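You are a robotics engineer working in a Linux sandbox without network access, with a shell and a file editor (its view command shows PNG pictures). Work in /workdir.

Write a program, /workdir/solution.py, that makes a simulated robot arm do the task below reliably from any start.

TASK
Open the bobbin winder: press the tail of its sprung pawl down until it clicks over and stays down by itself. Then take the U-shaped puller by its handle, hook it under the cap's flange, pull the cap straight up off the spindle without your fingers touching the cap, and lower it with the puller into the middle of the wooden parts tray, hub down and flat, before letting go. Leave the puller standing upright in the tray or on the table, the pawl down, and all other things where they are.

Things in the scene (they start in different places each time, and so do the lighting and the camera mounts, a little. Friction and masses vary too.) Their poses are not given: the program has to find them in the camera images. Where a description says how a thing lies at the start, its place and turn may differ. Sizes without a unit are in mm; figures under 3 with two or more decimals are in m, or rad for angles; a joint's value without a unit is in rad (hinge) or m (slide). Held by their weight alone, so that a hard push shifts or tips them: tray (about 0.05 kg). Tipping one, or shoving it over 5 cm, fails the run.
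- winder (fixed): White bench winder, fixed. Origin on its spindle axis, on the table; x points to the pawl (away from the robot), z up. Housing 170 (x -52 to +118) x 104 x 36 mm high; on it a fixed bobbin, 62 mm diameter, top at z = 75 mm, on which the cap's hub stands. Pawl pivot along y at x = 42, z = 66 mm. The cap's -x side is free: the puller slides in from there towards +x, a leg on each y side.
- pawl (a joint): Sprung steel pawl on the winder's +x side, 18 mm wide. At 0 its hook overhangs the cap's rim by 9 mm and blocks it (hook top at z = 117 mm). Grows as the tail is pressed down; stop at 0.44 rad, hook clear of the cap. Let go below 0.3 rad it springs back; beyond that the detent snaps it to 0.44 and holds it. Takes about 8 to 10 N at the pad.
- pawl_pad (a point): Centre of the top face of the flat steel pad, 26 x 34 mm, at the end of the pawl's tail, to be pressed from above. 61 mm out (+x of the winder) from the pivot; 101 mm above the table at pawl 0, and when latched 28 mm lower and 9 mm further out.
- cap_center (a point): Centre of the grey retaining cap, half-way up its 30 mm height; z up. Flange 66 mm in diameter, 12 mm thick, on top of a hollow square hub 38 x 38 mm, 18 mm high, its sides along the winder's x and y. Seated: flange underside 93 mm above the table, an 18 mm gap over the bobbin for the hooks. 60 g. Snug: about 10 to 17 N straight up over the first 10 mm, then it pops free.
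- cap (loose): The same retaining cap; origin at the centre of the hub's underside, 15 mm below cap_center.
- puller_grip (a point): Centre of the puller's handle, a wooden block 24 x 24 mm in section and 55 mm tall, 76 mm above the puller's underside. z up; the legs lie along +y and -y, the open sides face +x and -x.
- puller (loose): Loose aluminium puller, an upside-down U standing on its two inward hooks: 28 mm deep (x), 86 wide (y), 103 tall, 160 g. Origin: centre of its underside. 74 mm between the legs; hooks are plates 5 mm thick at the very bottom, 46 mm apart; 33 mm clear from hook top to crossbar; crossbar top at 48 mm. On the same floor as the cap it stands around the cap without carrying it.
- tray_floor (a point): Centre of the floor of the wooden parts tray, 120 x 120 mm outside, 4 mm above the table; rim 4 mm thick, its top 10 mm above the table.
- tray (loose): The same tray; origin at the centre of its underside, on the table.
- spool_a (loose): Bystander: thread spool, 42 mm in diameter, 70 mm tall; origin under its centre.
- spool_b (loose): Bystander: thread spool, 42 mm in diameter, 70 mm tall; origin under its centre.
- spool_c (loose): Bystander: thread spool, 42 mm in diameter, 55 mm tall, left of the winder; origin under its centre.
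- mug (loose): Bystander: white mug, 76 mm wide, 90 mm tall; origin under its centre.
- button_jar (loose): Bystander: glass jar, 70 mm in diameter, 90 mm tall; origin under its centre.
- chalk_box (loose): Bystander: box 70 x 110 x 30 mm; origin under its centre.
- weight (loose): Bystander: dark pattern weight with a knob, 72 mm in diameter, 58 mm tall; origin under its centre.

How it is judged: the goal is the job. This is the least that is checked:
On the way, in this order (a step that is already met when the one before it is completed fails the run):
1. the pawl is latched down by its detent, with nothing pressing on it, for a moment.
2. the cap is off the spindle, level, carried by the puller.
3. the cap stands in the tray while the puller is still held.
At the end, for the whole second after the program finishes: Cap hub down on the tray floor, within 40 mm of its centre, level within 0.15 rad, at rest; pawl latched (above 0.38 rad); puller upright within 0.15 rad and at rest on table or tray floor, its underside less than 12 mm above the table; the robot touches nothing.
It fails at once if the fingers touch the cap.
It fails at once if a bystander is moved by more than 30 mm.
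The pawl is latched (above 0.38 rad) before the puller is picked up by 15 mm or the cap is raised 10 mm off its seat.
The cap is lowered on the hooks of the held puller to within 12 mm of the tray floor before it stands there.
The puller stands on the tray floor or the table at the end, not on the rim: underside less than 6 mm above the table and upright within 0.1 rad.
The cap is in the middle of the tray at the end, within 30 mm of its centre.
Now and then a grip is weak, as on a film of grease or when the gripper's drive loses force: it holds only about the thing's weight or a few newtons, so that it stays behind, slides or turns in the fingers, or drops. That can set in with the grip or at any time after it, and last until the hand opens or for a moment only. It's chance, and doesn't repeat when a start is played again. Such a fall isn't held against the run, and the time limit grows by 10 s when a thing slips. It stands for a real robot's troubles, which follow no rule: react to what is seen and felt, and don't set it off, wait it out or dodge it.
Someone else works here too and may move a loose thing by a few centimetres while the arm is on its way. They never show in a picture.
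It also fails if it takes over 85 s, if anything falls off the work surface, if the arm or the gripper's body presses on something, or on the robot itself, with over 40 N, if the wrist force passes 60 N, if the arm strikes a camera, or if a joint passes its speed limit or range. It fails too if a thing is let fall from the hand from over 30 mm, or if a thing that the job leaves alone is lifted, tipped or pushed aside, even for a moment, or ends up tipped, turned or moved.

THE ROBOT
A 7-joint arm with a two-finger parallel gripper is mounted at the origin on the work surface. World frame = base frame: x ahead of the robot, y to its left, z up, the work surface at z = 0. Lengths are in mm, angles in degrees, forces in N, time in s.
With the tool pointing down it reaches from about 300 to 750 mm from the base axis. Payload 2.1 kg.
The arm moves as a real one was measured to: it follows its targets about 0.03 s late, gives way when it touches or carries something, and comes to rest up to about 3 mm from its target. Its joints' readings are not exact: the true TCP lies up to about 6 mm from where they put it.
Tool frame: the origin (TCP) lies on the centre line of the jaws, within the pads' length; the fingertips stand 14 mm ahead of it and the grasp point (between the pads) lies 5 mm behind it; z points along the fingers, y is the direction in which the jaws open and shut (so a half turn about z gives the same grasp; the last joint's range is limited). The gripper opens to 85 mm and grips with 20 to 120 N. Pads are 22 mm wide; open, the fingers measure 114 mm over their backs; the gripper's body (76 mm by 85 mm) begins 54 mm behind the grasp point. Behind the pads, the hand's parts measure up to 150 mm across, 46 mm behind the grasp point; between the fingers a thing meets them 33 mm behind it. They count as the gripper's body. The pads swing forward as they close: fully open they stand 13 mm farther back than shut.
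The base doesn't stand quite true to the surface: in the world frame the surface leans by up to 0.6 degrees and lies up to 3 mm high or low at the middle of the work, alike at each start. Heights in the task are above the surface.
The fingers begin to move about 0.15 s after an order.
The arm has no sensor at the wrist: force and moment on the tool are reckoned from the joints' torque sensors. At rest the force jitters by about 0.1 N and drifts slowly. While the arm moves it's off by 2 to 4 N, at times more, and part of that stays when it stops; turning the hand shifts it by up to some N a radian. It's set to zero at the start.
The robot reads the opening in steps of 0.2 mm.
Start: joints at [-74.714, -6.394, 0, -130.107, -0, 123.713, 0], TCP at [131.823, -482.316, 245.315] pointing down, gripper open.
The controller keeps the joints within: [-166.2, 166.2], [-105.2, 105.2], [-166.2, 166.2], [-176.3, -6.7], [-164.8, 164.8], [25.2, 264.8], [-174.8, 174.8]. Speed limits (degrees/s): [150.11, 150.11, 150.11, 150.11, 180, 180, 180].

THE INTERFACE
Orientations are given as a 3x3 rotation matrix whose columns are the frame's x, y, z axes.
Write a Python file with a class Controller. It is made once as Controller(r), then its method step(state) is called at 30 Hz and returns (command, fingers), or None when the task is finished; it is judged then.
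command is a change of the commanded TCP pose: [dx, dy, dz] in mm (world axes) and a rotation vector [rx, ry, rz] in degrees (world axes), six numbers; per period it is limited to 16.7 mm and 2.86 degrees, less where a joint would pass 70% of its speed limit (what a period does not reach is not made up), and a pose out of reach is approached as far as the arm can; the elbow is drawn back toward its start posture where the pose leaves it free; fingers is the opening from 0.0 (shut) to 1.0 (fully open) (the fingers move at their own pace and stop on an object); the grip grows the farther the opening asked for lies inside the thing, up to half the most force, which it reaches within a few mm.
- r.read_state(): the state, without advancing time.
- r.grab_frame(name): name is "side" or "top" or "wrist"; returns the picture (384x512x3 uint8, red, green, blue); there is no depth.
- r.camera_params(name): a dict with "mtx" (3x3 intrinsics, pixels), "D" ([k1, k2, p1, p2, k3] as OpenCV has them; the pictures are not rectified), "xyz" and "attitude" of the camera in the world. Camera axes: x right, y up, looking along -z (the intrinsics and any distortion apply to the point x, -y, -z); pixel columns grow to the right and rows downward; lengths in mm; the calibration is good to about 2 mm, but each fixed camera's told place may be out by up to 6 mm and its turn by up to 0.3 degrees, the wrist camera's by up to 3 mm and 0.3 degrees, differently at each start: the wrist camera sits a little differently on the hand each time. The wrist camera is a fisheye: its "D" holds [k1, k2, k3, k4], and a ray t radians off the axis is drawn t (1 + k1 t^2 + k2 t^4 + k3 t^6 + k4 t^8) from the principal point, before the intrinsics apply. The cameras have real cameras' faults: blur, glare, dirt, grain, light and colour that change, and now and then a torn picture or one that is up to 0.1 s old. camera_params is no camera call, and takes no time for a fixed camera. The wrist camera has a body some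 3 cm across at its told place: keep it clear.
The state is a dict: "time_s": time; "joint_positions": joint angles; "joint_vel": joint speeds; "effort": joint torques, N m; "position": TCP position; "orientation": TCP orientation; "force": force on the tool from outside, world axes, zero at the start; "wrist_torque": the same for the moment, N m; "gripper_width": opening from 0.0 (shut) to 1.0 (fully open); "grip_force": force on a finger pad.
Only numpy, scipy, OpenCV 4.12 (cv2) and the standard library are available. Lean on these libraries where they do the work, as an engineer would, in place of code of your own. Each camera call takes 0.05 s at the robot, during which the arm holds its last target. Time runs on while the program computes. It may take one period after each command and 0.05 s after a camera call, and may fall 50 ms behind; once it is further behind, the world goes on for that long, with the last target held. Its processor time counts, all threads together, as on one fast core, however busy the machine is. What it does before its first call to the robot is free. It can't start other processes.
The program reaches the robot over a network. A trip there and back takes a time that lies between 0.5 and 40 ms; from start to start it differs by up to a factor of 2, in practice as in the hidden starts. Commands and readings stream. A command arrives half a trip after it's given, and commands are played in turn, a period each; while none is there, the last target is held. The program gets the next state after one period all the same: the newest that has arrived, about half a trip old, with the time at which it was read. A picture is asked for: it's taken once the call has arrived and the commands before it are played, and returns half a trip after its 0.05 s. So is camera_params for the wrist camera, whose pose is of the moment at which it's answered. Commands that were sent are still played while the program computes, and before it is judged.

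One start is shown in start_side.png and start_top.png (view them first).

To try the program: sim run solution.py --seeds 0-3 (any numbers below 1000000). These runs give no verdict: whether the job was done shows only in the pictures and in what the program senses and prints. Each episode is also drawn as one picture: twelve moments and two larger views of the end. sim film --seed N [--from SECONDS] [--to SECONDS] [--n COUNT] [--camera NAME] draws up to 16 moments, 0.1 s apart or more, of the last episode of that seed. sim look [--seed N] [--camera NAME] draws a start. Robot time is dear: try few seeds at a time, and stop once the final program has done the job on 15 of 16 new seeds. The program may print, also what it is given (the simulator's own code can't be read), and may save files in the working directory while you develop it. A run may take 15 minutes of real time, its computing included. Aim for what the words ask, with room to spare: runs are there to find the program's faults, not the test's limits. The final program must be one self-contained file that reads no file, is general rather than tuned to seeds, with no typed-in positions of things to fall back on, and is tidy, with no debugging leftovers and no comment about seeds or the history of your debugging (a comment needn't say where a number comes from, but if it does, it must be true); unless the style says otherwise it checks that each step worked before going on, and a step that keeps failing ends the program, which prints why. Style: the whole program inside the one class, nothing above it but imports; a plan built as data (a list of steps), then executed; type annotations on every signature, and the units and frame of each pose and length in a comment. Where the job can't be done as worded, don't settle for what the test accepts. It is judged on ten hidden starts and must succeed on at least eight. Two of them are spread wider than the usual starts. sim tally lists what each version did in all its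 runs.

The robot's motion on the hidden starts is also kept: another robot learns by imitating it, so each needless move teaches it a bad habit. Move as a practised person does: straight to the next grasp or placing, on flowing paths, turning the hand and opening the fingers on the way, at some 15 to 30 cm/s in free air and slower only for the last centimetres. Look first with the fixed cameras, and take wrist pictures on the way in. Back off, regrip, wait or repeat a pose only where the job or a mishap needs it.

View /workdir/start_side.png

View /workdir/start_top.png

```bash
cd /workdir; ls -la; sim --help; sim run --help; sim look --help; sim film --help; nproc; python3 -c "import cv2,scipy,numpy;print(cv2.__version__,scipy.__version__,numpy.__version__)"; python3 -c "import matplotlib"
```

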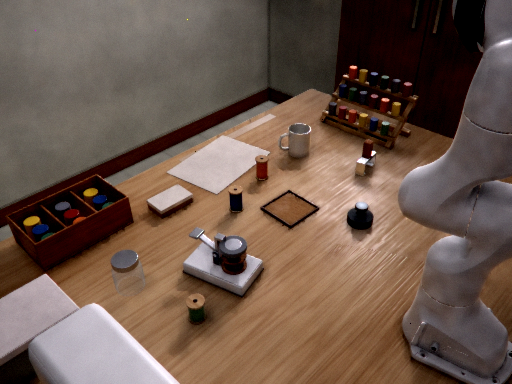

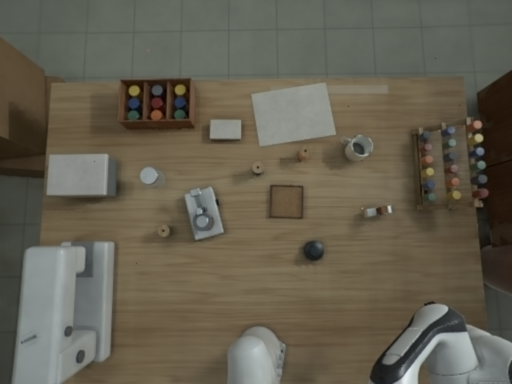

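```text
total 500
drwxr-xr-x  3 agent agent   4096 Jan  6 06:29 .
drwxr-xr-x 23 root  root    4096 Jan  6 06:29 ..
drwxr-xr-x  2 agent agent   4096 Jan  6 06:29 pics
-rw-r--r--  1 agent agent 311441 Jan  1  1970 start_side.png
-rw-r--r--  1 agent agent 184063 Jan  1  1970 start_top.png
usage: sim [-h] {run,look,film,tally} ...

positional arguments:
  {run,look,film,tally}

options:
  -h, --help            show this help message and exit
usage: sim run [-h] [--seeds SEEDS] [--film] program

positional arguments:
  program

options:
  -h, --help     show this help message and exit
  --seeds SEEDS
  --film
usage: sim look [-h] [--seed SEED] [--camera CAMERA]

options:
  -h, --help       show this help message and exit
  --seed SEED
  --camera CAMERA
usage: sim film [-h] [--seed SEED] [--from START] [--to STOP] [--n N]
                [--camera CAMERA]

options:
  -h, --help       show this help message and exit
  --seed SEED
  --from START
  --to STOP
  --n N
  --camera CAMERA
4
4.12.0 1.16.1 2.3.5
Traceback (most recent call last):
  File "<string>", line 1, in <module>
    import matplotlib
ModuleNotFoundError: No module named 'matplotlib'
```

```bash
cd /workdir; ls pics; sim tally; sim look --seed 1; sim look --seed 2 --camera wrist; ls pics
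python3 -c "
import cv2,numpy as np
s=cv2.imread('start_side.png');t=cv2.imread('start_top.png');print(s.shape)
a=cv2.resize(s[120:330,160:400],None,fx=4,fy=4,interpolation=cv2.INTER_CUBIC)
b=cv2.resize(t[130:280,150:410],None,fx=4,fy=4,interpolation=cv2.INTER_CUBIC)
cv2.imwrite('a.png',a);cv2.imwrite('b.png',b)"
```

View /workdir/a.png

View /workdir/b.png

```text
no runs yet
picture: /workdir/pics/look_1.png
picture: /workdir/pics/look_2.png
look_1.png
look_2.png
(384, 512, 3)
```

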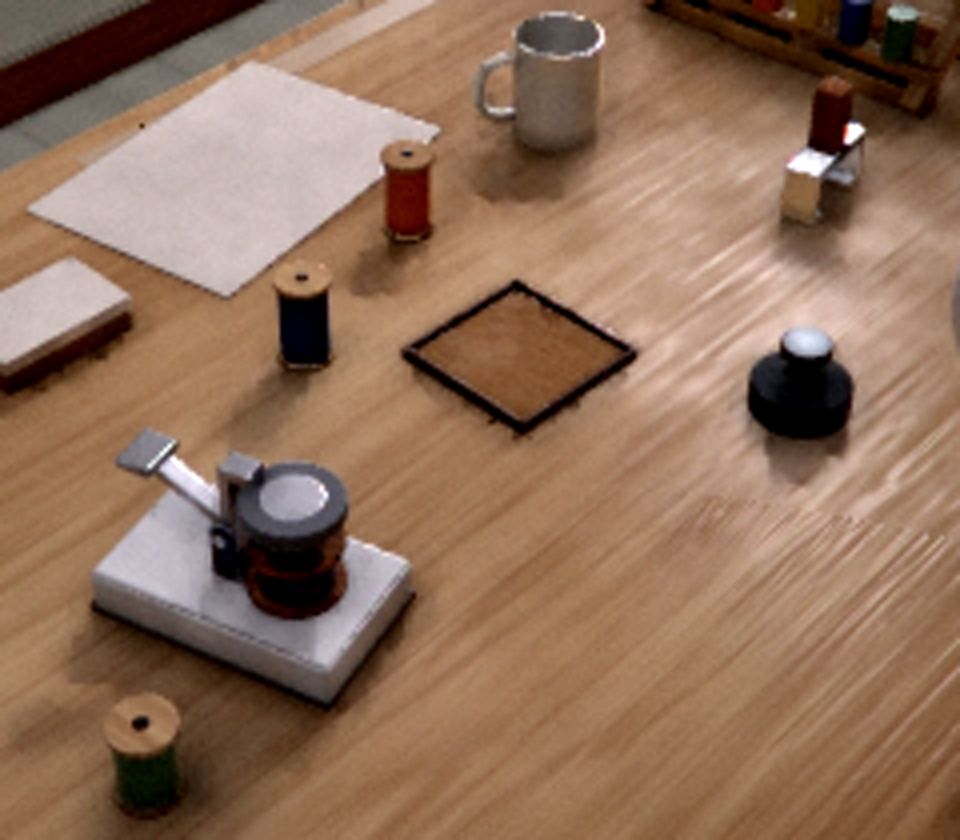

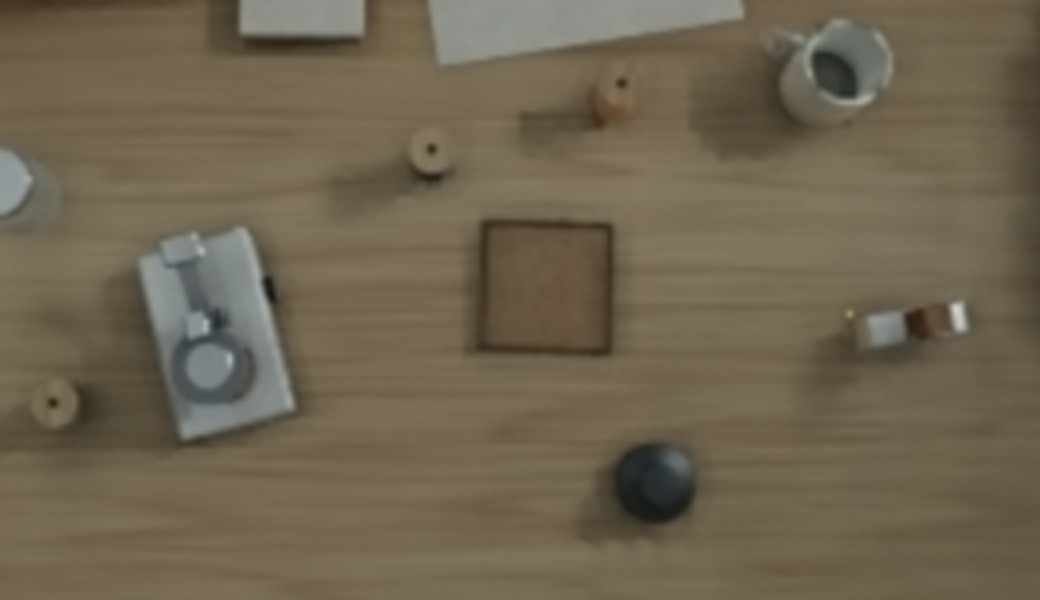

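View /workdir/pics/look_1.png

View /workdir/pics/look_2.png

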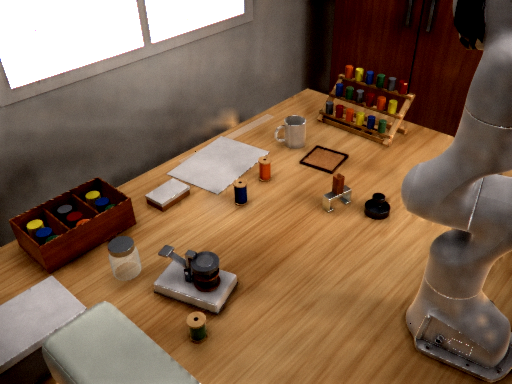

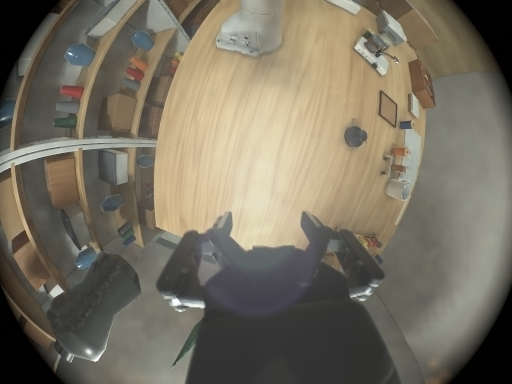

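```bash
cd /workdir; mkdir -p data; cat > grab.py <<'E'
import numpy as np, pickle, time, os
class Controller:
    def __init__(s,r):
        s.r=r
    def step(s,st):
        d={'st':st}
        for n in('top','side','wrist'):
            d[n]=[s.r.grab_frame(n) for _ in range(3)]; d[n+'_p']=s.r.camera_params(n)
        print(st); 
        for n in('top','side','wrist'): print(n,d[n+'_p'])
        print(os.getcwd())
        pickle.dump(d,open('/workdir/data/s_%d.pkl'%time.time_ns(),'wb'))
        return None
E
time sim run grab.py --seeds 0-1; ls data pics
```

```text
seed 0: ran (1.78 s)
  peaks (forces smoothed over 0.04 s; joint_speed as a share of its limit): {'wrist_N': 0.06, 'joint_speed': 0.0}
  printed:
    {'time_s': 0.0, 'joint_positions': array([-7.47143385e+01, -6.41085877e+00,  1.24289364e-03, -1.30217452e+02,
           -3.54101246e-03,  1.23735049e+02,  1.23102069e-03]), 'joint_vel': array([-0.04241556,  0.00015784, -0.03595431,  0.02016932,  0.01658921,
            0.08305706, -0.02405272]), 'effort': array([ -0.19267674, -27.15042882,  -0.20606733,  23.65366692,
             0.66185431,   2.60769355,   0.15335226]), 'position': array([ 131.64261783, -481.67839509,  244.62273244]), 'orientation': array([[ 2.63664626e-01, -9.64614337e-01, -3.81131238e-04],
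           [-9.64613604e-01, -2.63664896e-01,  1.19030983e-03],
           [-1.24868086e-03,  5.38017801e-05, -9.99999219e-01]]), 'force': array([0., 0., 0.]), 'wrist_torque': array([-0.00282201, -0.00182538, -0.00424475]), 'grip_force': 0.0, 'gripper_width': 0.9995081967213115}
    top {'mtx': array([[341.14133333,   0.        , 255.5       ],
           [  0.        , 341.14133333, 191.5       ],
           [  0.        ,   0.        ,   1.        ]]), 'D': array([-0.05,  0.06,  0.  ,  0.  ,  0.  ]), 'xyz': array([ 374.49207804,  -29.85820436, 1216.39916491]), 'attitude': array([[-7.32719953e-03,  9.90153802e-01, -1.39791847e-01],
           [-9.99971965e-01, -7.47097017e-03, -5.03716083e-04],
           [-1.54313711e-03,  1.39784237e-01,  9.90180784e-01]])}
    side {'mtx': array([[481.12,   0.  , 261.82],
           [  0.  , 481.12, 194.22],
           [  0.  ,   0.  ,   1.  ]]), 'D': array([0.0317, 0.    , 0.    , 0.    , 0.    ]), 'xyz': array([-185.74587519,  735.98950155,  843.76422254]), 'attitude': array([[-0.72344597,  0.4109314 , -0.5547624 ],
           [-0.69032808, -0.42062947,  0.58865779],
           [ 0.00854856,  0.80883016,  0.58798018]])}
    wrist {'mtx': array([[122.  ,   0.  , 256.3 ],
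           [  0.  , 121.76, 189.62],
           [  0.  ,   0.  ,   1.  ]]), 'D': array([ 0.1013, -0.0175,  0.    ,  0.    ]), 'xyz': array([ 101.44158536, -416.69086917,  373.44170895]), 'attitude': array([[ 0.96468778, -0.2524693 , -0.07507823],
           [ 0.26339397,  0.92580012,  0.27114157],
           [ 0.00105251, -0.28134211,  0.95960696]])}
    /workdir
seed 1: ran (1.78 s)
  peaks (forces smoothed over 0.04 s; joint_speed as a share of its limit): {'wrist_N': 0.06, 'joint_speed': 0.0}
  printed:
    {'time_s': 0.0, 'joint_positions': array([-7.47135528e+01, -6.41013877e+00,  1.47257356e-04, -1.30218234e+02,
           -3.31908054e-03,  1.23737127e+02, -3.21842086e-04]), 'joint_vel': array([-0.03630796,  0.01566896,  0.04373117,  0.05630157,  0.02183201,
            0.05135386, -0.01208683]), 'effort': array([ -0.18414079, -27.08691325,  -0.17553308,  23.72927513,
             0.71843319,   2.63208798,   0.15235778]), 'position': array([ 131.64167131, -481.68169872,  244.61345913]), 'orientation': array([[ 2.63683599e-01, -9.64609154e-01, -3.73306311e-04],
           [-9.64608431e-01, -2.63683858e-01,  1.18202643e-03],
           [-1.23862836e-03,  4.84134325e-05, -9.99999232e-01]]), 'force': array([0., 0., 0.]), 'wrist_torque': array([ 0.00418877, -0.0095837 ,  0.00283544]), 'grip_force': 0.0, 'gripper_width': 0.9995081967213115}
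    top {'mtx': array([[341.14133333,   0.        , 255.5       ],
           [  0.        , 341.14133333, 191.5       ],
           [  0.        ,   0.        ,   1.        ]]), 'D': array([-0.05,  0.06,  0.  ,  0.  ,  0.  ]), 'xyz': array([ 356.8996255 ,  -19.35715277, 1237.42228028]), 'attitude': array([[-0.01996519,  0.98867939, -0.1487093 ],
           [-0.99977512, -0.02080597, -0.00410014],
           [-0.00714776,  0.148594  ,  0.98887246]])}
    side {'mtx': array([[481.12,   0.  , 261.82],
           [  0.  , 481.12, 194.22],
           [  0.  ,   0.  ,   1.  ]]), 'D': array([0.0317, 0.    , 0.    , 0.    , 0.    ]), 'xyz': array([-186.23850001,  750.26933673,  858.22927305]), 'attitude': array([[-0.74172319,  0.38423738, -0.54973479],
           [-0.67030152, -0.45313127,  0.58768012],
           [-0.02329336,  0.80438404,  0.59365287]])}
    wrist {'mtx': array([[122.  ,   0.  , 256.3 ],
           [  0.  , 121.76, 189.62],
           [  0.  ,   0.  ,   1.  ]]), 'D': array([ 0.1013, -0.0175,  0.    ,  0.    ]), 'xyz': array([ 101.44187932, -416.69085713,  373.44066547]), 'attitude': array([[ 0.96468778, -0.2524693 , -0.07507823],
           [ 0.26339397,  0.92580012,  0.27114157],
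           [ 0.00105251, -0.28134211,  0.95960696]])}
    /workdir
2 run
data:
s_1799217017706375972.pkl
s_1799217018452827086.pkl

pics:
look_1.png
look_2.png

real	0m4.492s
user	0m0.025s
sys	0m0.000s
```

```bash
cd /workdir; sed -i '/print/d; /for n in(.top.,.side.,.wrist.): *$/!b' grab.py; cat > grab.py <<'E'
import numpy as np, pickle, time, os
class Controller:
    def __init__(s,r):
        s.r=r
    def step(s,st):
        d={'st':st}
        for n in('top','side'):
            d[n]=[s.r.grab_frame(n) for _ in range(2)]; d[n+'_p']=s.r.camera_params(n)
        pickle.dump(d,open('/workdir/data/s_%d.pkl'%time.time_ns(),'wb'))
        return None
E
sim run grab.py --seeds 2-23 | grep -c ran
cat > m.py <<'E'
import pickle,glob,cv2,numpy as np
D=[pickle.load(open(f,'rb')) for f in sorted(glob.glob('data/s_*.pkl'))]
for n,sl in(('top',np.s_[90:310,110:450]),('side',np.s_[110:360,110:450])):
    ims=[d[n][0][sl][...,::-1] for d in D]
    cv2.imwrite(n+'_m.png',np.vstack([np.hstack(ims[i*5:i*5+5] if i<4 else ims[20:24]+[ims[0]*0]) for i in range(5)]))
E
python3 m.py
```

View /workdir/top_m.png

View /workdir/side_m.png

```text
22
```

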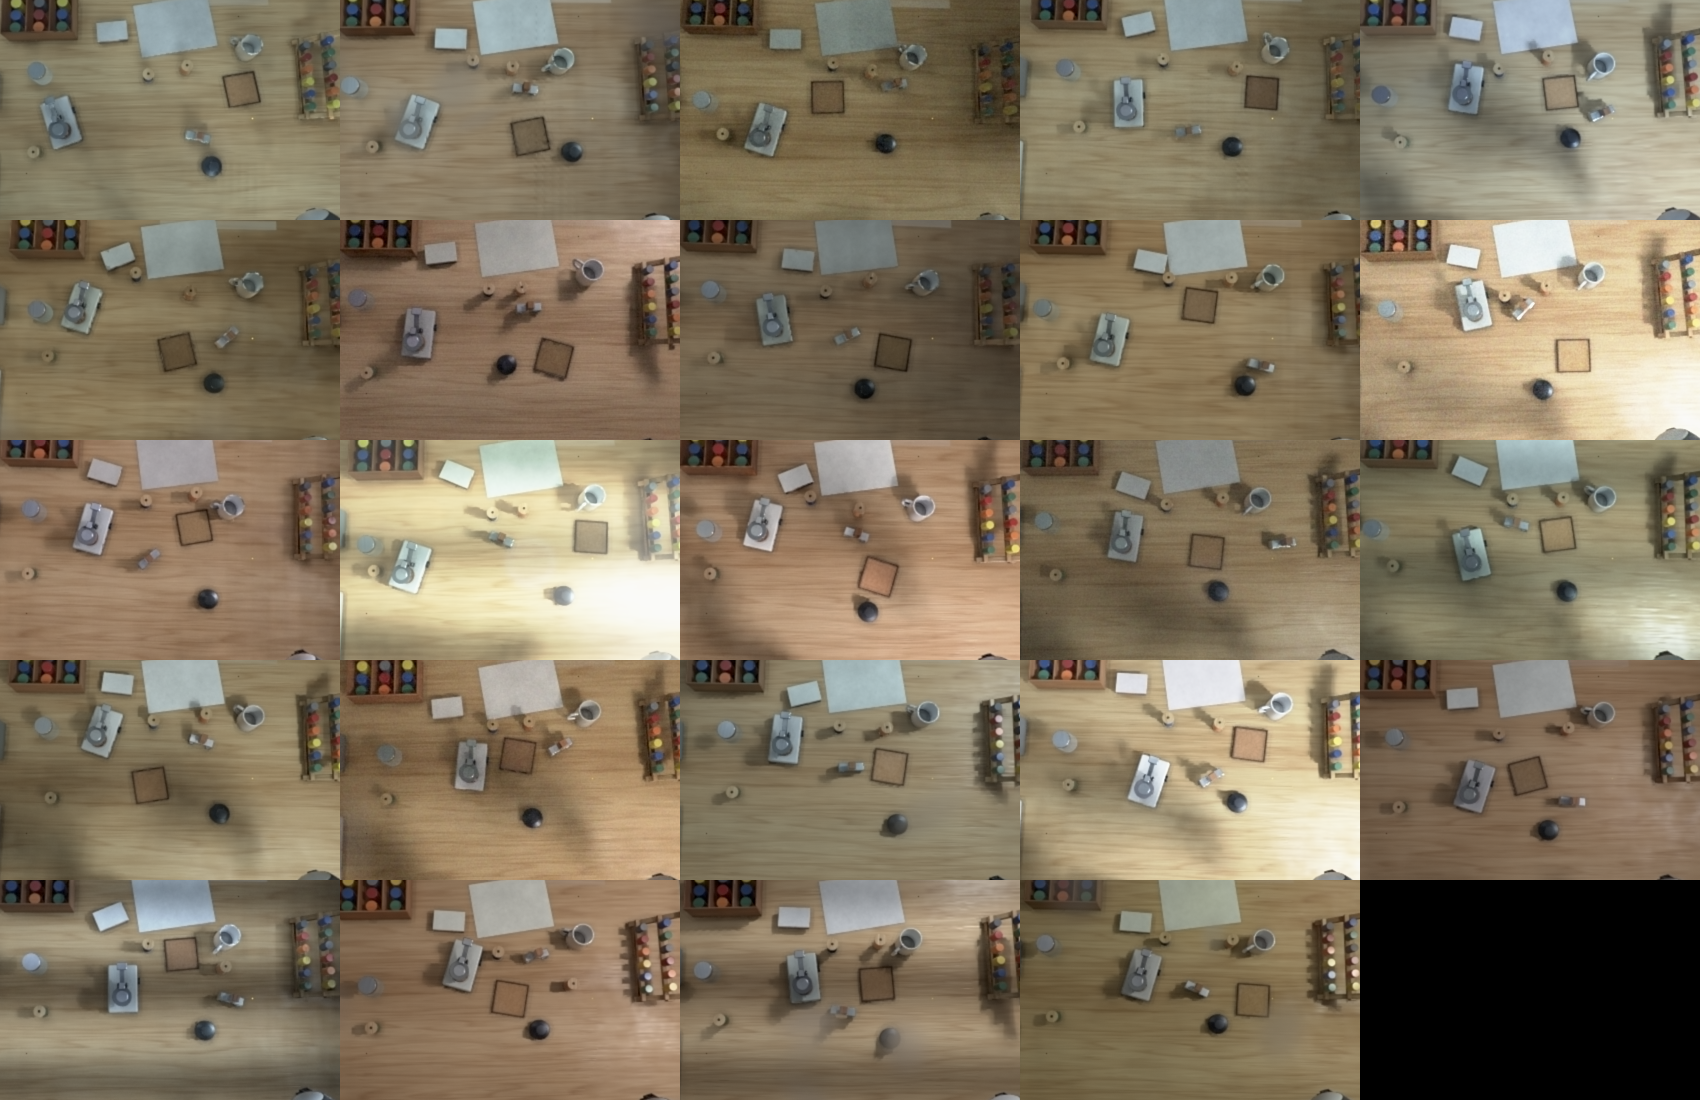

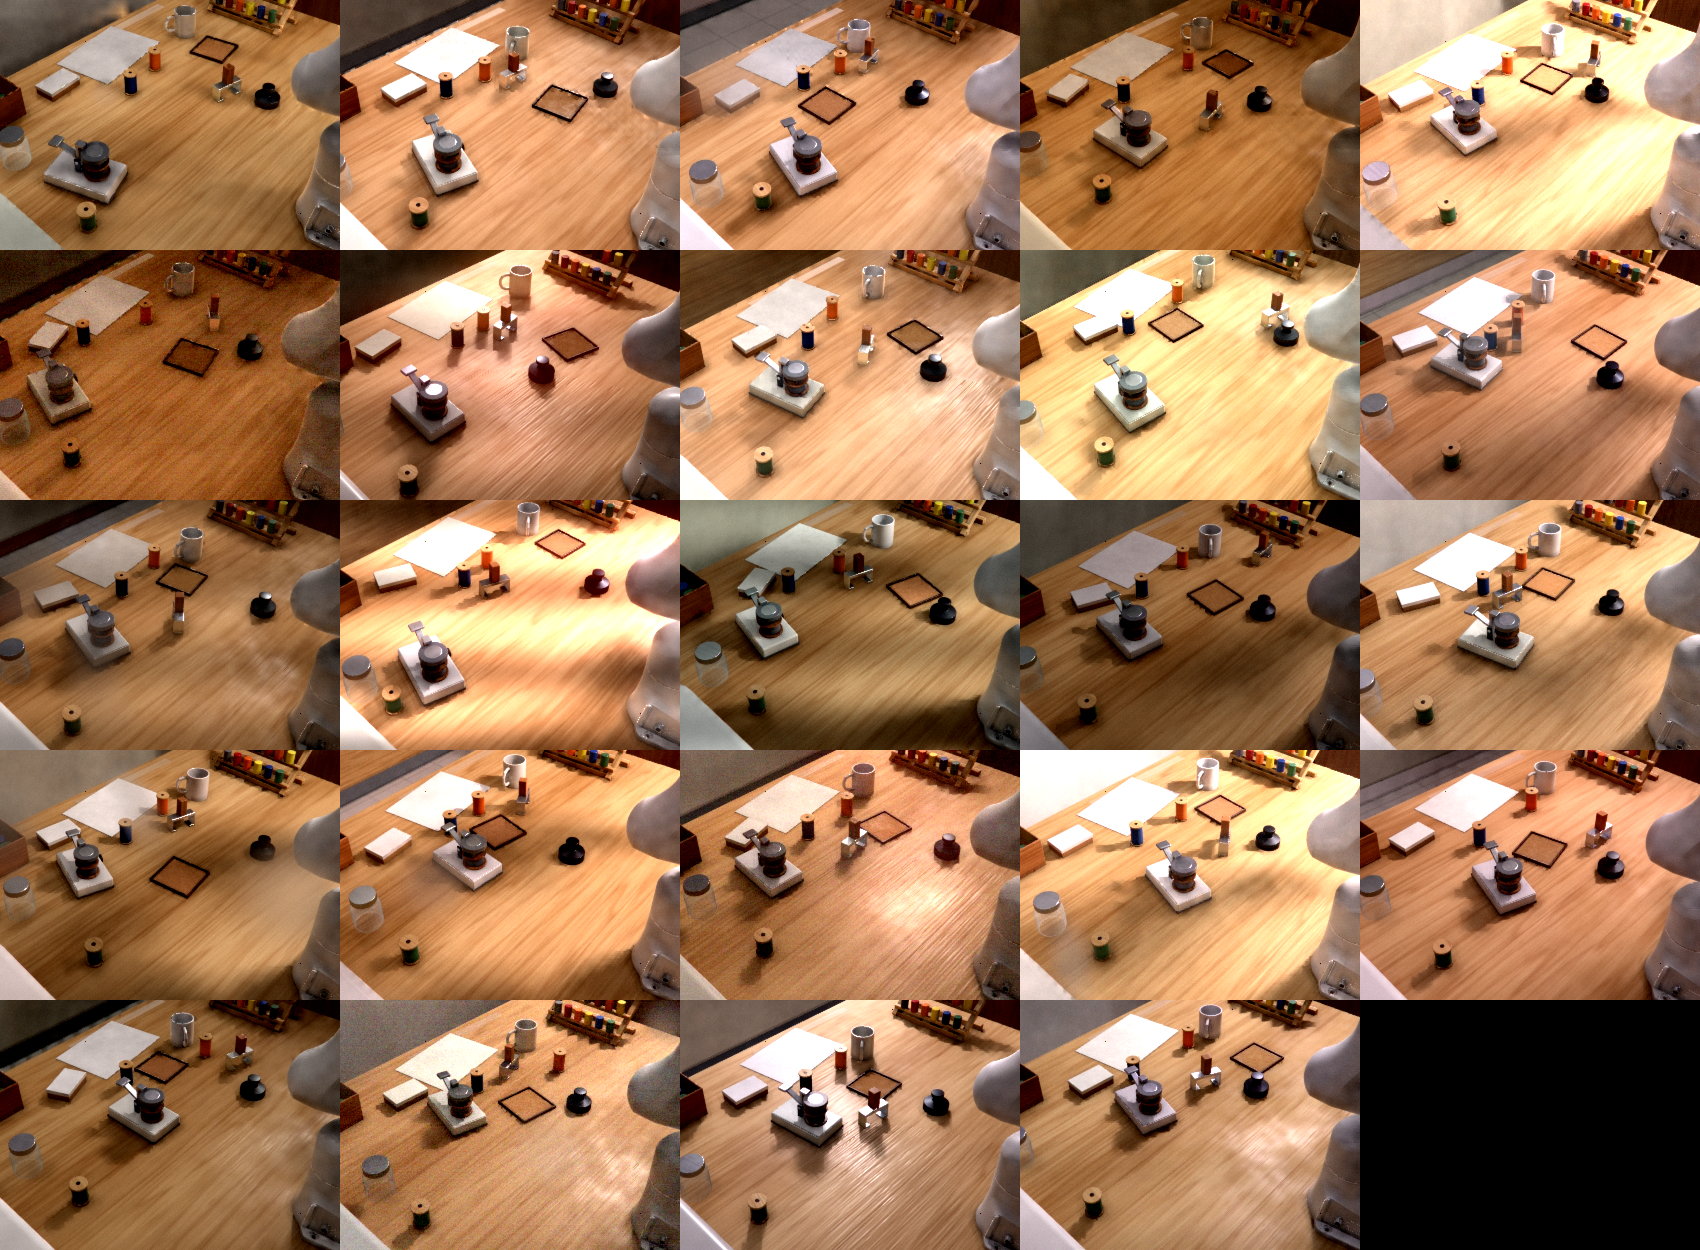

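```bash
cd /workdir; cat > c.py <<'E'
import pickle,glob,cv2,numpy as np,time
D=[pickle.load(open(f,'rb')) for f in sorted(glob.glob('data/s_*.pkl'))]
RES=3.;X0,Y0,NX,NY=220,-520,200,347
def rect(img,p,z):
    R=(p['attitude']*[1,-1,-1]).T
    H=R@np.array([[0,RES,X0-p['xyz'][0]],[RES,0,Y0-p['xyz'][1]],[0,0,z-p['xyz'][2]]])
    m=cv2.initUndistortRectifyMap(p['mtx'],p['D'],np.linalg.inv(H),np.eye(3),(NY,NX),cv2.CV_32FC1)
    return cv2.remap(img,*m,cv2.INTER_LINEAR,borderMode=cv2.BORDER_REPLICATE)
def field(im):
    gx=cv2.Sobel(im,-1,1,0,scale=1/8);gy=cv2.Sobel(im,-1,0,1,scale=1/8)
    a=(gx*gx).sum(2);b=(gy*gy).sum(2);c=(gx*gy).sum(2)
    n=a+b+0.06**2
    return (a-b)/n,2*c/n
def rec(x0,x1,y0,y1): return [[x0,y0],[x1,y0],[x1,y1],[x0,y1]]
def circ(r): return [[r*np.cos(a),r*np.sin(a)] for a in np.arange(24)*np.pi/12]
M={'winder':([(36,rec(-52,118,-52,52)),(105,circ(33)),(101,rec(90,116,-17,17))],np.arange(-60,61,6)),
'tray':([(8,rec(-61,61,-61,61)),(8,rec(-55,55,-55,55))],np.arange(-45,45,5)),
'puller':([(48,rec(-14,14,-43,43)),(103,rec(-12,12,-12,12)),(75,rec(-12,12,-12,12))],np.arange(-90,90,10))}
def search(d,name):
    out,yaws=M[name];F={}
    for z,_ in out:
        f=[field(rect(np.log(d[n][0].astype('f4')+12),d[n+'_p'],z)) for n in('top','side')]
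        F[z]=np.sum(f,0)
    S=[]
    for yaw in np.radians(yaws):
        R=np.array([[np.cos(yaw),-np.sin(yaw)],[np.sin(yaw),np.cos(yaw)]]);s=0;tot=0
        for z,poly in out:
            P=np.array(poly)@R.T/RES;h=int(abs(P).max())+2;k=np.zeros((2,2*h+1,2*h+1),'f4')
            for a,b in zip(P,np.roll(P,1,0)):
                n=int(np.linalg.norm(b-a))+1;t=np.arctan2(b[0]-a[0],b[1]-a[1])
                q=np.rint(a+(b-a)*((np.arange(n)+.5)/n)[:,None]).astype(int)+h
                k[0,q[:,0],q[:,1]]=-np.cos(2*t);k[1,q[:,0],q[:,1]]=-np.sin(2*t);tot+=n
            s=s+cv2.filter2D(F[z][0],-1,k[0])+cv2.filter2D(F[z][1],-1,k[1])
        S.append(s/tot/2)
    S=np.array(S);B=S.max(0);res=[]
    for _ in range(4):
        i,j=np.unravel_index(B.argmax(),B.shape);res.append((X0+i*RES,Y0+j*RES,int(yaws[S[:,i,j].argmax()]),round(float(B[i,j]),2)))
        B[max(i-10,0):i+10,max(j-10,0):j+10]=-1
    return res
if __name__=='__main__':
  for n in M:
    for i,d in enumerate(D):
        t=time.time();r=search(d,n);print(n,i,*r[:3],round(time.time()-t,2))
E
python3 c.py
```

```text
winder 0 (np.float64(439.0), np.float64(278.0), 18, 0.49) (np.float64(817.0), np.float64(104.0), 6, 0.22) (np.float64(784.0), np.float64(113.0), 0, 0.21) 0.39
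winder 1 (np.float64(430.0), np.float64(227.0), -18, 0.47) (np.float64(460.0), np.float64(215.0), -18, 0.24) (np.float64(376.0), np.float64(254.0), -24, 0.23) 0.39
winder 2 (np.float64(412.0), np.float64(197.0), -18, 0.52) (np.float64(778.0), np.float64(134.0), 0, 0.3) (np.float64(424.0), np.float64(302.0), -18, 0.22) 0.39
winder 3 (np.float64(481.0), np.float64(131.0), 0, 0.54) (np.float64(514.0), np.float64(134.0), 0, 0.22) (np.float64(691.0), np.float64(-358.0), -42, 0.19) 0.38
winder 4 (np.float64(547.0), np.float64(119.0), -6, 0.49) (np.float64(577.0), np.float64(116.0), -12, 0.24) (np.float64(514.0), np.float64(128.0), -12, 0.23) 0.36
winder 5 (np.float64(559.0), np.float64(239.0), -18, 0.41) (np.float64(589.0), np.float64(227.0), -18, 0.2) (np.float64(664.0), np.float64(-352.0), -60, 0.2) 0.37
winder 6 (np.float64(472.0), np.float64(212.0), -6, 0.52) (np.float64(781.0), np.float64(143.0), 0, 0.26) (np.float64(811.0), np.float64(143.0), 6, 0.23) 0.37
winder 7 (np.float64(505.0), np.float64(140.0), 12, 0.54) (np.float64(619.0), np.float64(494.0), 0, 0.22) (np.float64(631.0), np.float64(440.0), 0, 0.21) 0.37
winder 8 (np.float64(439.0), np.float64(206.0), -12, 0.45) (np.float64(472.0), np.float64(191.0), -6, 0.19) (np.float64(334.0), np.float64(518.0), 0, 0.19) 0.37
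winder 9 (np.float64(565.0), np.float64(101.0), 12, 0.32) (np.float64(595.0), np.float64(89.0), 12, 0.26) (np.float64(625.0), np.float64(458.0), 0, 0.23) 0.38
winder 10 (np.float64(526.0), np.float64(176.0), -18, 0.37) (np.float64(397.0), np.float64(518.0), 0, 0.24) (np.float64(628.0), np.float64(-307.0), 6, 0.22) 0.38
winder 11 (np.float64(418.0), np.float64(278.0), -18, 0.39) (np.float64(814.0), np.float64(449.0), 0, 0.23) (np.float64(448.0), np.float64(269.0), -18, 0.22) 0.37
winder 12 (np.float64(565.0), np.float64(209.0), -12, 0.54) (np.float64(595.0), np.float64(203.0), -12, 0.25) (np.float64(649.0), np.float64(-337.0), -6, 0.2) 0.37
winder 13 (np.float64(520.0), np.float64(137.0), -12, 0.44) (np.float64(487.0), np.float64(143.0), -12, 0.23) (np.float64(550.0), np.float64(131.0), -6, 0.21) 0.36
winder 14 (np.float64(439.0), np.float64(89.0), 12, 0.53) (np.float64(469.0), np.float64(95.0), 12, 0.24) (np.float64(466.0), np.float64(518.0), 0, 0.21) 0.36
winder 15 (np.float64(601.0), np.float64(170.0), -18, 0.55) (np.float64(631.0), np.float64(161.0), -18, 0.28) (np.float64(568.0), np.float64(182.0), -18, 0.27) 0.37
winder 16 (np.float64(514.0), np.float64(47.0), -6, 0.52) (np.float64(481.0), np.float64(50.0), -6, 0.23) (np.float64(544.0), np.float64(44.0), -6, 0.21) 0.37
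winder 17 (np.float64(583.0), np.float64(146.0), -6, 0.47) (np.float64(691.0), np.float64(-340.0), 6, 0.28) (np.float64(550.0), np.float64(149.0), -6, 0.26) 0.36
winder 18 (np.float64(415.0), np.float64(68.0), -18, 0.48) (np.float64(460.0), np.float64(518.0), 0, 0.23) (np.float64(403.0), np.float64(518.0), 0, 0.21) 0.37
winder 19 (np.float64(433.0), np.float64(92.0), -18, 0.55) (np.float64(799.0), np.float64(134.0), 6, 0.33) (np.float64(766.0), np.float64(140.0), -6, 0.33) 0.36
winder 20 (np.float64(472.0), np.float64(44.0), 0, 0.59) (np.float64(502.0), np.float64(41.0), 0, 0.29) (np.float64(727.0), np.float64(140.0), -60, 0.25) 0.36
winder 21 (np.float64(568.0), np.float64(59.0), -18, 0.44) (np.float64(775.0), np.float64(95.0), -6, 0.25) (np.float64(598.0), np.float64(50.0), -18, 0.24) 0.36
winder 22 (np.float64(514.0), np.float64(68.0), 6, 0.48) (np.float64(784.0), np.float64(110.0), 0, 0.3) (np.float64(349.0), np.float64(512.0), 0, 0.21) 0.37
winder 23 (np.float64(505.0), np.float64(80.0), -18, 0.42) (np.float64(742.0), np.float64(101.0), -6, 0.22) (np.float64(817.0), np.float64(92.0), 6, 0.21) 0.37
tray 0 (np.float64(580.0), np.float64(-364.0), 10, 0.73) (np.float64(817.0), np.float64(101.0), 0, 0.44) (np.float64(817.0), np.float64(68.0), 5, 0.34) 0.24
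tray 1 (np.float64(415.0), np.float64(-178.0), 10, 0.64) (np.float64(802.0), np.float64(98.0), 0, 0.42) (np.float64(442.0), np.float64(221.0), -20, 0.36) 0.24
tray 2 (np.float64(568.0), np.float64(-34.0), 0, 0.73) (np.float64(808.0), np.float64(128.0), 0, 0.46) (np.float64(418.0), np.float64(191.0), -15, 0.44) 0.23
tray 3 (np.float64(565.0), np.float64(-352.0), -5, 0.79) (np.float64(817.0), np.float64(104.0), 0, 0.39) (np.float64(484.0), np.float64(131.0), 0, 0.36) 0.24
tray 4 (np.float64(565.0), np.float64(-226.0), 5, 0.83) (np.float64(805.0), np.float64(122.0), 0, 0.38) (np.float64(556.0), np.float64(116.0), -10, 0.38) 0.24
tray 5 (np.float64(439.0), np.float64(-118.0), 15, 0.62) (np.float64(571.0), np.float64(236.0), -15, 0.37) (np.float64(817.0), np.float64(80.0), 5, 0.31) 0.24
tray 6 (np.float64(424.0), np.float64(-277.0), -15, 0.72) (np.float64(817.0), np.float64(140.0), 0, 0.49) (np.float64(475.0), np.float64(209.0), -5, 0.39) 0.24
tray 7 (np.float64(436.0), np.float64(-283.0), -10, 0.79) (np.float64(517.0), np.float64(140.0), 15, 0.36) (np.float64(793.0), np.float64(68.0), -5, 0.33) 0.23
tray 8 (np.float64(607.0), np.float64(-121.0), -5, 0.76) (np.float64(778.0), np.float64(59.0), -10, 0.42) (np.float64(448.0), np.float64(197.0), -15, 0.39) 0.23
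tray 9 (np.float64(418.0), np.float64(-250.0), 0, 0.59) (np.float64(817.0), np.float64(131.0), -5, 0.47) (np.float64(589.0), np.float64(95.0), 15, 0.38) 0.23
tray 10 (np.float64(577.0), np.float64(-202.0), 10, 0.66) (np.float64(529.0), np.float64(167.0), -15, 0.42) (np.float64(799.0), np.float64(122.0), -15, 0.39) 0.24
tray 11 (np.float64(559.0), np.float64(-394.0), -5, 0.72) (np.float64(478.0), np.float64(260.0), -20, 0.38) (np.float64(424.0), np.float64(278.0), -20, 0.37) 0.23
tray 12 (np.float64(418.0), np.float64(-211.0), -15, 0.71) (np.float64(571.0), np.float64(206.0), -15, 0.46) (np.float64(781.0), np.float64(-58.0), 10, 0.3) 0.24
tray 13 (np.float64(496.0), np.float64(-163.0), -5, 0.73) (np.float64(772.0), np.float64(95.0), -20, 0.35) (np.float64(529.0), np.float64(128.0), -15, 0.34) 0.24
tray 14 (np.float64(550.0), np.float64(-211.0), 10, 0.75) (np.float64(796.0), np.float64(110.0), -20, 0.35) (np.float64(445.0), np.float64(92.0), 15, 0.32) 0.24
tray 15 (np.float64(445.0), np.float64(-19.0), 10, 0.79) (np.float64(610.0), np.float64(164.0), -20, 0.41) (np.float64(430.0), np.float64(98.0), 5, 0.3) 0.24
tray 16 (np.float64(577.0), np.float64(-130.0), -10, 0.65) (np.float64(781.0), np.float64(131.0), 5, 0.35) (np.float64(508.0), np.float64(38.0), -10, 0.32) 0.24
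tray 17 (np.float64(517.0), np.float64(-235.0), -10, 0.65) (np.float64(583.0), np.float64(146.0), -5, 0.31) (np.float64(694.0), np.float64(-286.0), 10, 0.27) 0.24
tray 18 (np.float64(592.0), np.float64(-304.0), -5, 0.71) (np.float64(421.0), np.float64(62.0), -20, 0.39) (np.float64(817.0), np.float64(134.0), 0, 0.38) 0.24
tray 19 (np.float64(505.0), np.float64(-109.0), 15, 0.77) (np.float64(814.0), np.float64(131.0), 5, 0.46) (np.float64(424.0), np.float64(92.0), -20, 0.37) 0.24
tray 20 (np.float64(631.0), np.float64(-172.0), 5, 0.76) (np.float64(484.0), np.float64(155.0), 0, 0.37) (np.float64(808.0), np.float64(-238.0), 5, 0.34) 0.24
tray 21 (np.float64(490.0), np.float64(-118.0), -10, 0.67) (np.float64(808.0), np.float64(74.0), -5, 0.38) (np.float64(457.0), np.float64(-118.0), -10, 0.29) 0.24
tray 22 (np.float64(529.0), np.float64(-187.0), 5, 0.7) (np.float64(805.0), np.float64(104.0), -5, 0.44) (np.float64(529.0), np.float64(65.0), 10, 0.34) 0.23
tray 23 (np.float64(463.0), np.float64(-337.0), -5, 0.73) (np.float64(772.0), np.float64(83.0), -5, 0.47) (np.float64(520.0), np.float64(68.0), -15, 0.42) 0.23
puller 0 (np.float64(412.0), np.float64(-196.0), -10, 0.33) (np.float64(814.0), np.float64(404.0), 0, 0.28) (np.float64(814.0), np.float64(314.0), 0, 0.27) 0.29
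puller 1 (np.float64(388.0), np.float64(251.0), -20, 0.28) (np.float64(637.0), np.float64(50.0), 50, 0.26) (np.float64(811.0), np.float64(299.0), 0, 0.25) 0.29
puller 2 (np.float64(610.0), np.float64(-271.0), 10, 0.27) (np.float64(421.0), np.float64(422.0), 0, 0.25) (np.float64(631.0), np.float64(-148.0), 40, 0.25) 0.3
puller 3 (np.float64(418.0), np.float64(-82.0), 10, 0.38) (np.float64(631.0), np.float64(518.0), -90, 0.27) (np.float64(619.0), np.float64(-214.0), 40, 0.26) 0.3
puller 4 (np.float64(487.0), np.float64(-361.0), 20, 0.37) (np.float64(625.0), np.float64(518.0), -90, 0.29) (np.float64(817.0), np.float64(302.0), 0, 0.27) 0.29
puller 5 (np.float64(604.0), np.float64(518.0), -90, 0.31) (np.float64(487.0), np.float64(-295.0), 40, 0.27) (np.float64(487.0), np.float64(272.0), -20, 0.25) 0.3
puller 6 (np.float64(607.0), np.float64(-91.0), 40, 0.33) (np.float64(598.0), np.float64(-181.0), 0, 0.33) (np.float64(634.0), np.float64(-124.0), 40, 0.31) 0.3
puller 7 (np.float64(499.0), np.float64(-133.0), 30, 0.33) (np.float64(475.0), np.float64(-94.0), 30, 0.28) (np.float64(613.0), np.float64(-10.0), 50, 0.26) 0.3
puller 8 (np.float64(817.0), np.float64(302.0), 0, 0.32) (np.float64(394.0), np.float64(-331.0), -10, 0.31) (np.float64(817.0), np.float64(392.0), 0, 0.28) 0.3
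puller 9 (np.float64(595.0), np.float64(-88.0), 40, 0.41) (np.float64(541.0), np.float64(146.0), -70, 0.26) (np.float64(568.0), np.float64(-58.0), 40, 0.25) 0.3
puller 10 (np.float64(472.0), np.float64(-64.0), 40, 0.36) (np.float64(817.0), np.float64(395.0), 0, 0.35) (np.float64(436.0), np.float64(-22.0), 40, 0.29) 0.3
puller 11 (np.float64(388.0), np.float64(293.0), -20, 0.27) (np.float64(817.0), np.float64(428.0), 0, 0.24) (np.float64(613.0), np.float64(518.0), -90, 0.23) 0.3
puller 12 (np.float64(565.0), np.float64(-133.0), -20, 0.31) (np.float64(526.0), np.float64(218.0), -20, 0.29) (np.float64(817.0), np.float64(308.0), 0, 0.27) 0.3
puller 13 (np.float64(625.0), np.float64(8.0), 50, 0.26) (np.float64(646.0), np.float64(-178.0), 40, 0.24) (np.float64(523.0), np.float64(-433.0), 10, 0.23) 0.3
puller 14 (np.float64(583.0), np.float64(-61.0), -10, 0.3) (np.float64(397.0), np.float64(80.0), 10, 0.29) (np.float64(814.0), np.float64(275.0), 0, 0.28) 0.3
puller 15 (np.float64(817.0), np.float64(308.0), 0, 0.34) (np.float64(601.0), np.float64(-199.0), -10, 0.26) (np.float64(727.0), np.float64(-346.0), 40, 0.25) 0.3
puller 16 (np.float64(817.0), np.float64(269.0), 0, 0.3) (np.float64(463.0), np.float64(53.0), -10, 0.25) (np.float64(493.0), np.float64(92.0), -70, 0.23) 0.29
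puller 17 (np.float64(742.0), np.float64(152.0), -80, 0.34) (np.float64(619.0), np.float64(-175.0), 30, 0.32) (np.float64(817.0), np.float64(83.0), 10, 0.3) 0.3
puller 18 (np.float64(466.0), np.float64(-169.0), 30, 0.3) (np.float64(445.0), np.float64(-139.0), 30, 0.28) (np.float64(625.0), np.float64(-145.0), 40, 0.27) 0.3
puller 19 (np.float64(412.0), np.float64(-262.0), 0, 0.33) (np.float64(376.0), np.float64(-193.0), 0, 0.28) (np.float64(622.0), np.float64(23.0), 40, 0.27) 0.3
puller 20 (np.float64(619.0), np.float64(518.0), -90, 0.31) (np.float64(556.0), np.float64(-277.0), 40, 0.28) (np.float64(652.0), np.float64(518.0), -90, 0.28) 0.29
puller 21 (np.float64(526.0), np.float64(-298.0), 10, 0.26) (np.float64(646.0), np.float64(-1.0), 70, 0.26) (np.float64(607.0), np.float64(-46.0), 50, 0.26) 0.29
puller 22 (np.float64(433.0), np.float64(-64.0), -10, 0.35) (np.float64(634.0), np.float64(-157.0), 40, 0.32) (np.float64(592.0), np.float64(-109.0), 40, 0.26) 0.29
puller 23 (np.float64(616.0), np.float64(518.0), -90, 0.3) (np.float64(637.0), np.float64(-211.0), 40, 0.28) (np.float64(496.0), np.float64(-133.0), -20, 0.27) 0.3
```

```bash
cd /workdir; cat > v.py <<'E'
from c import *
G=[(412,-196),(590,-170),(610,-271),(418,-82),(487,-361),(487,-295),(598,-181),(499,-133),(394,-331),(595,-88),(472,-64),(540,-60),(565,-133),(523,-433),(583,-61),(601,-199),(600,-280),(515,-95),(466,-169),(412,-262),(470,-340),(610,-215),(433,-64),(496,-133)]
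def proj(p,P):
    R=(p['attitude']*[1,-1,-1]).T
    return cv2.projectPoints(np.array(P,float),cv2.Rodrigues(R)[0],-R@p['xyz'],p['mtx'],p['D'])[0][:,0]
if __name__=='__main__':
  T=[]
  for d,g in zip(D,G):
    t=[]
    for n in('top','side'):
        u=proj(d[n+'_p'],[[*g,50]])[0]
        t.append(cv2.resize(cv2.getRectSubPix(d[n][0],(56,56),tuple(u)),None,fx=4,fy=4,interpolation=cv2.INTER_CUBIC)[...,::-1])
    T.append(np.hstack(t))
  cv2.imwrite('a.png',np.vstack([np.hstack(T[i*4:i*4+4]) for i in range(6)]))
E
python3 v.py
```

View /workdir/a.png

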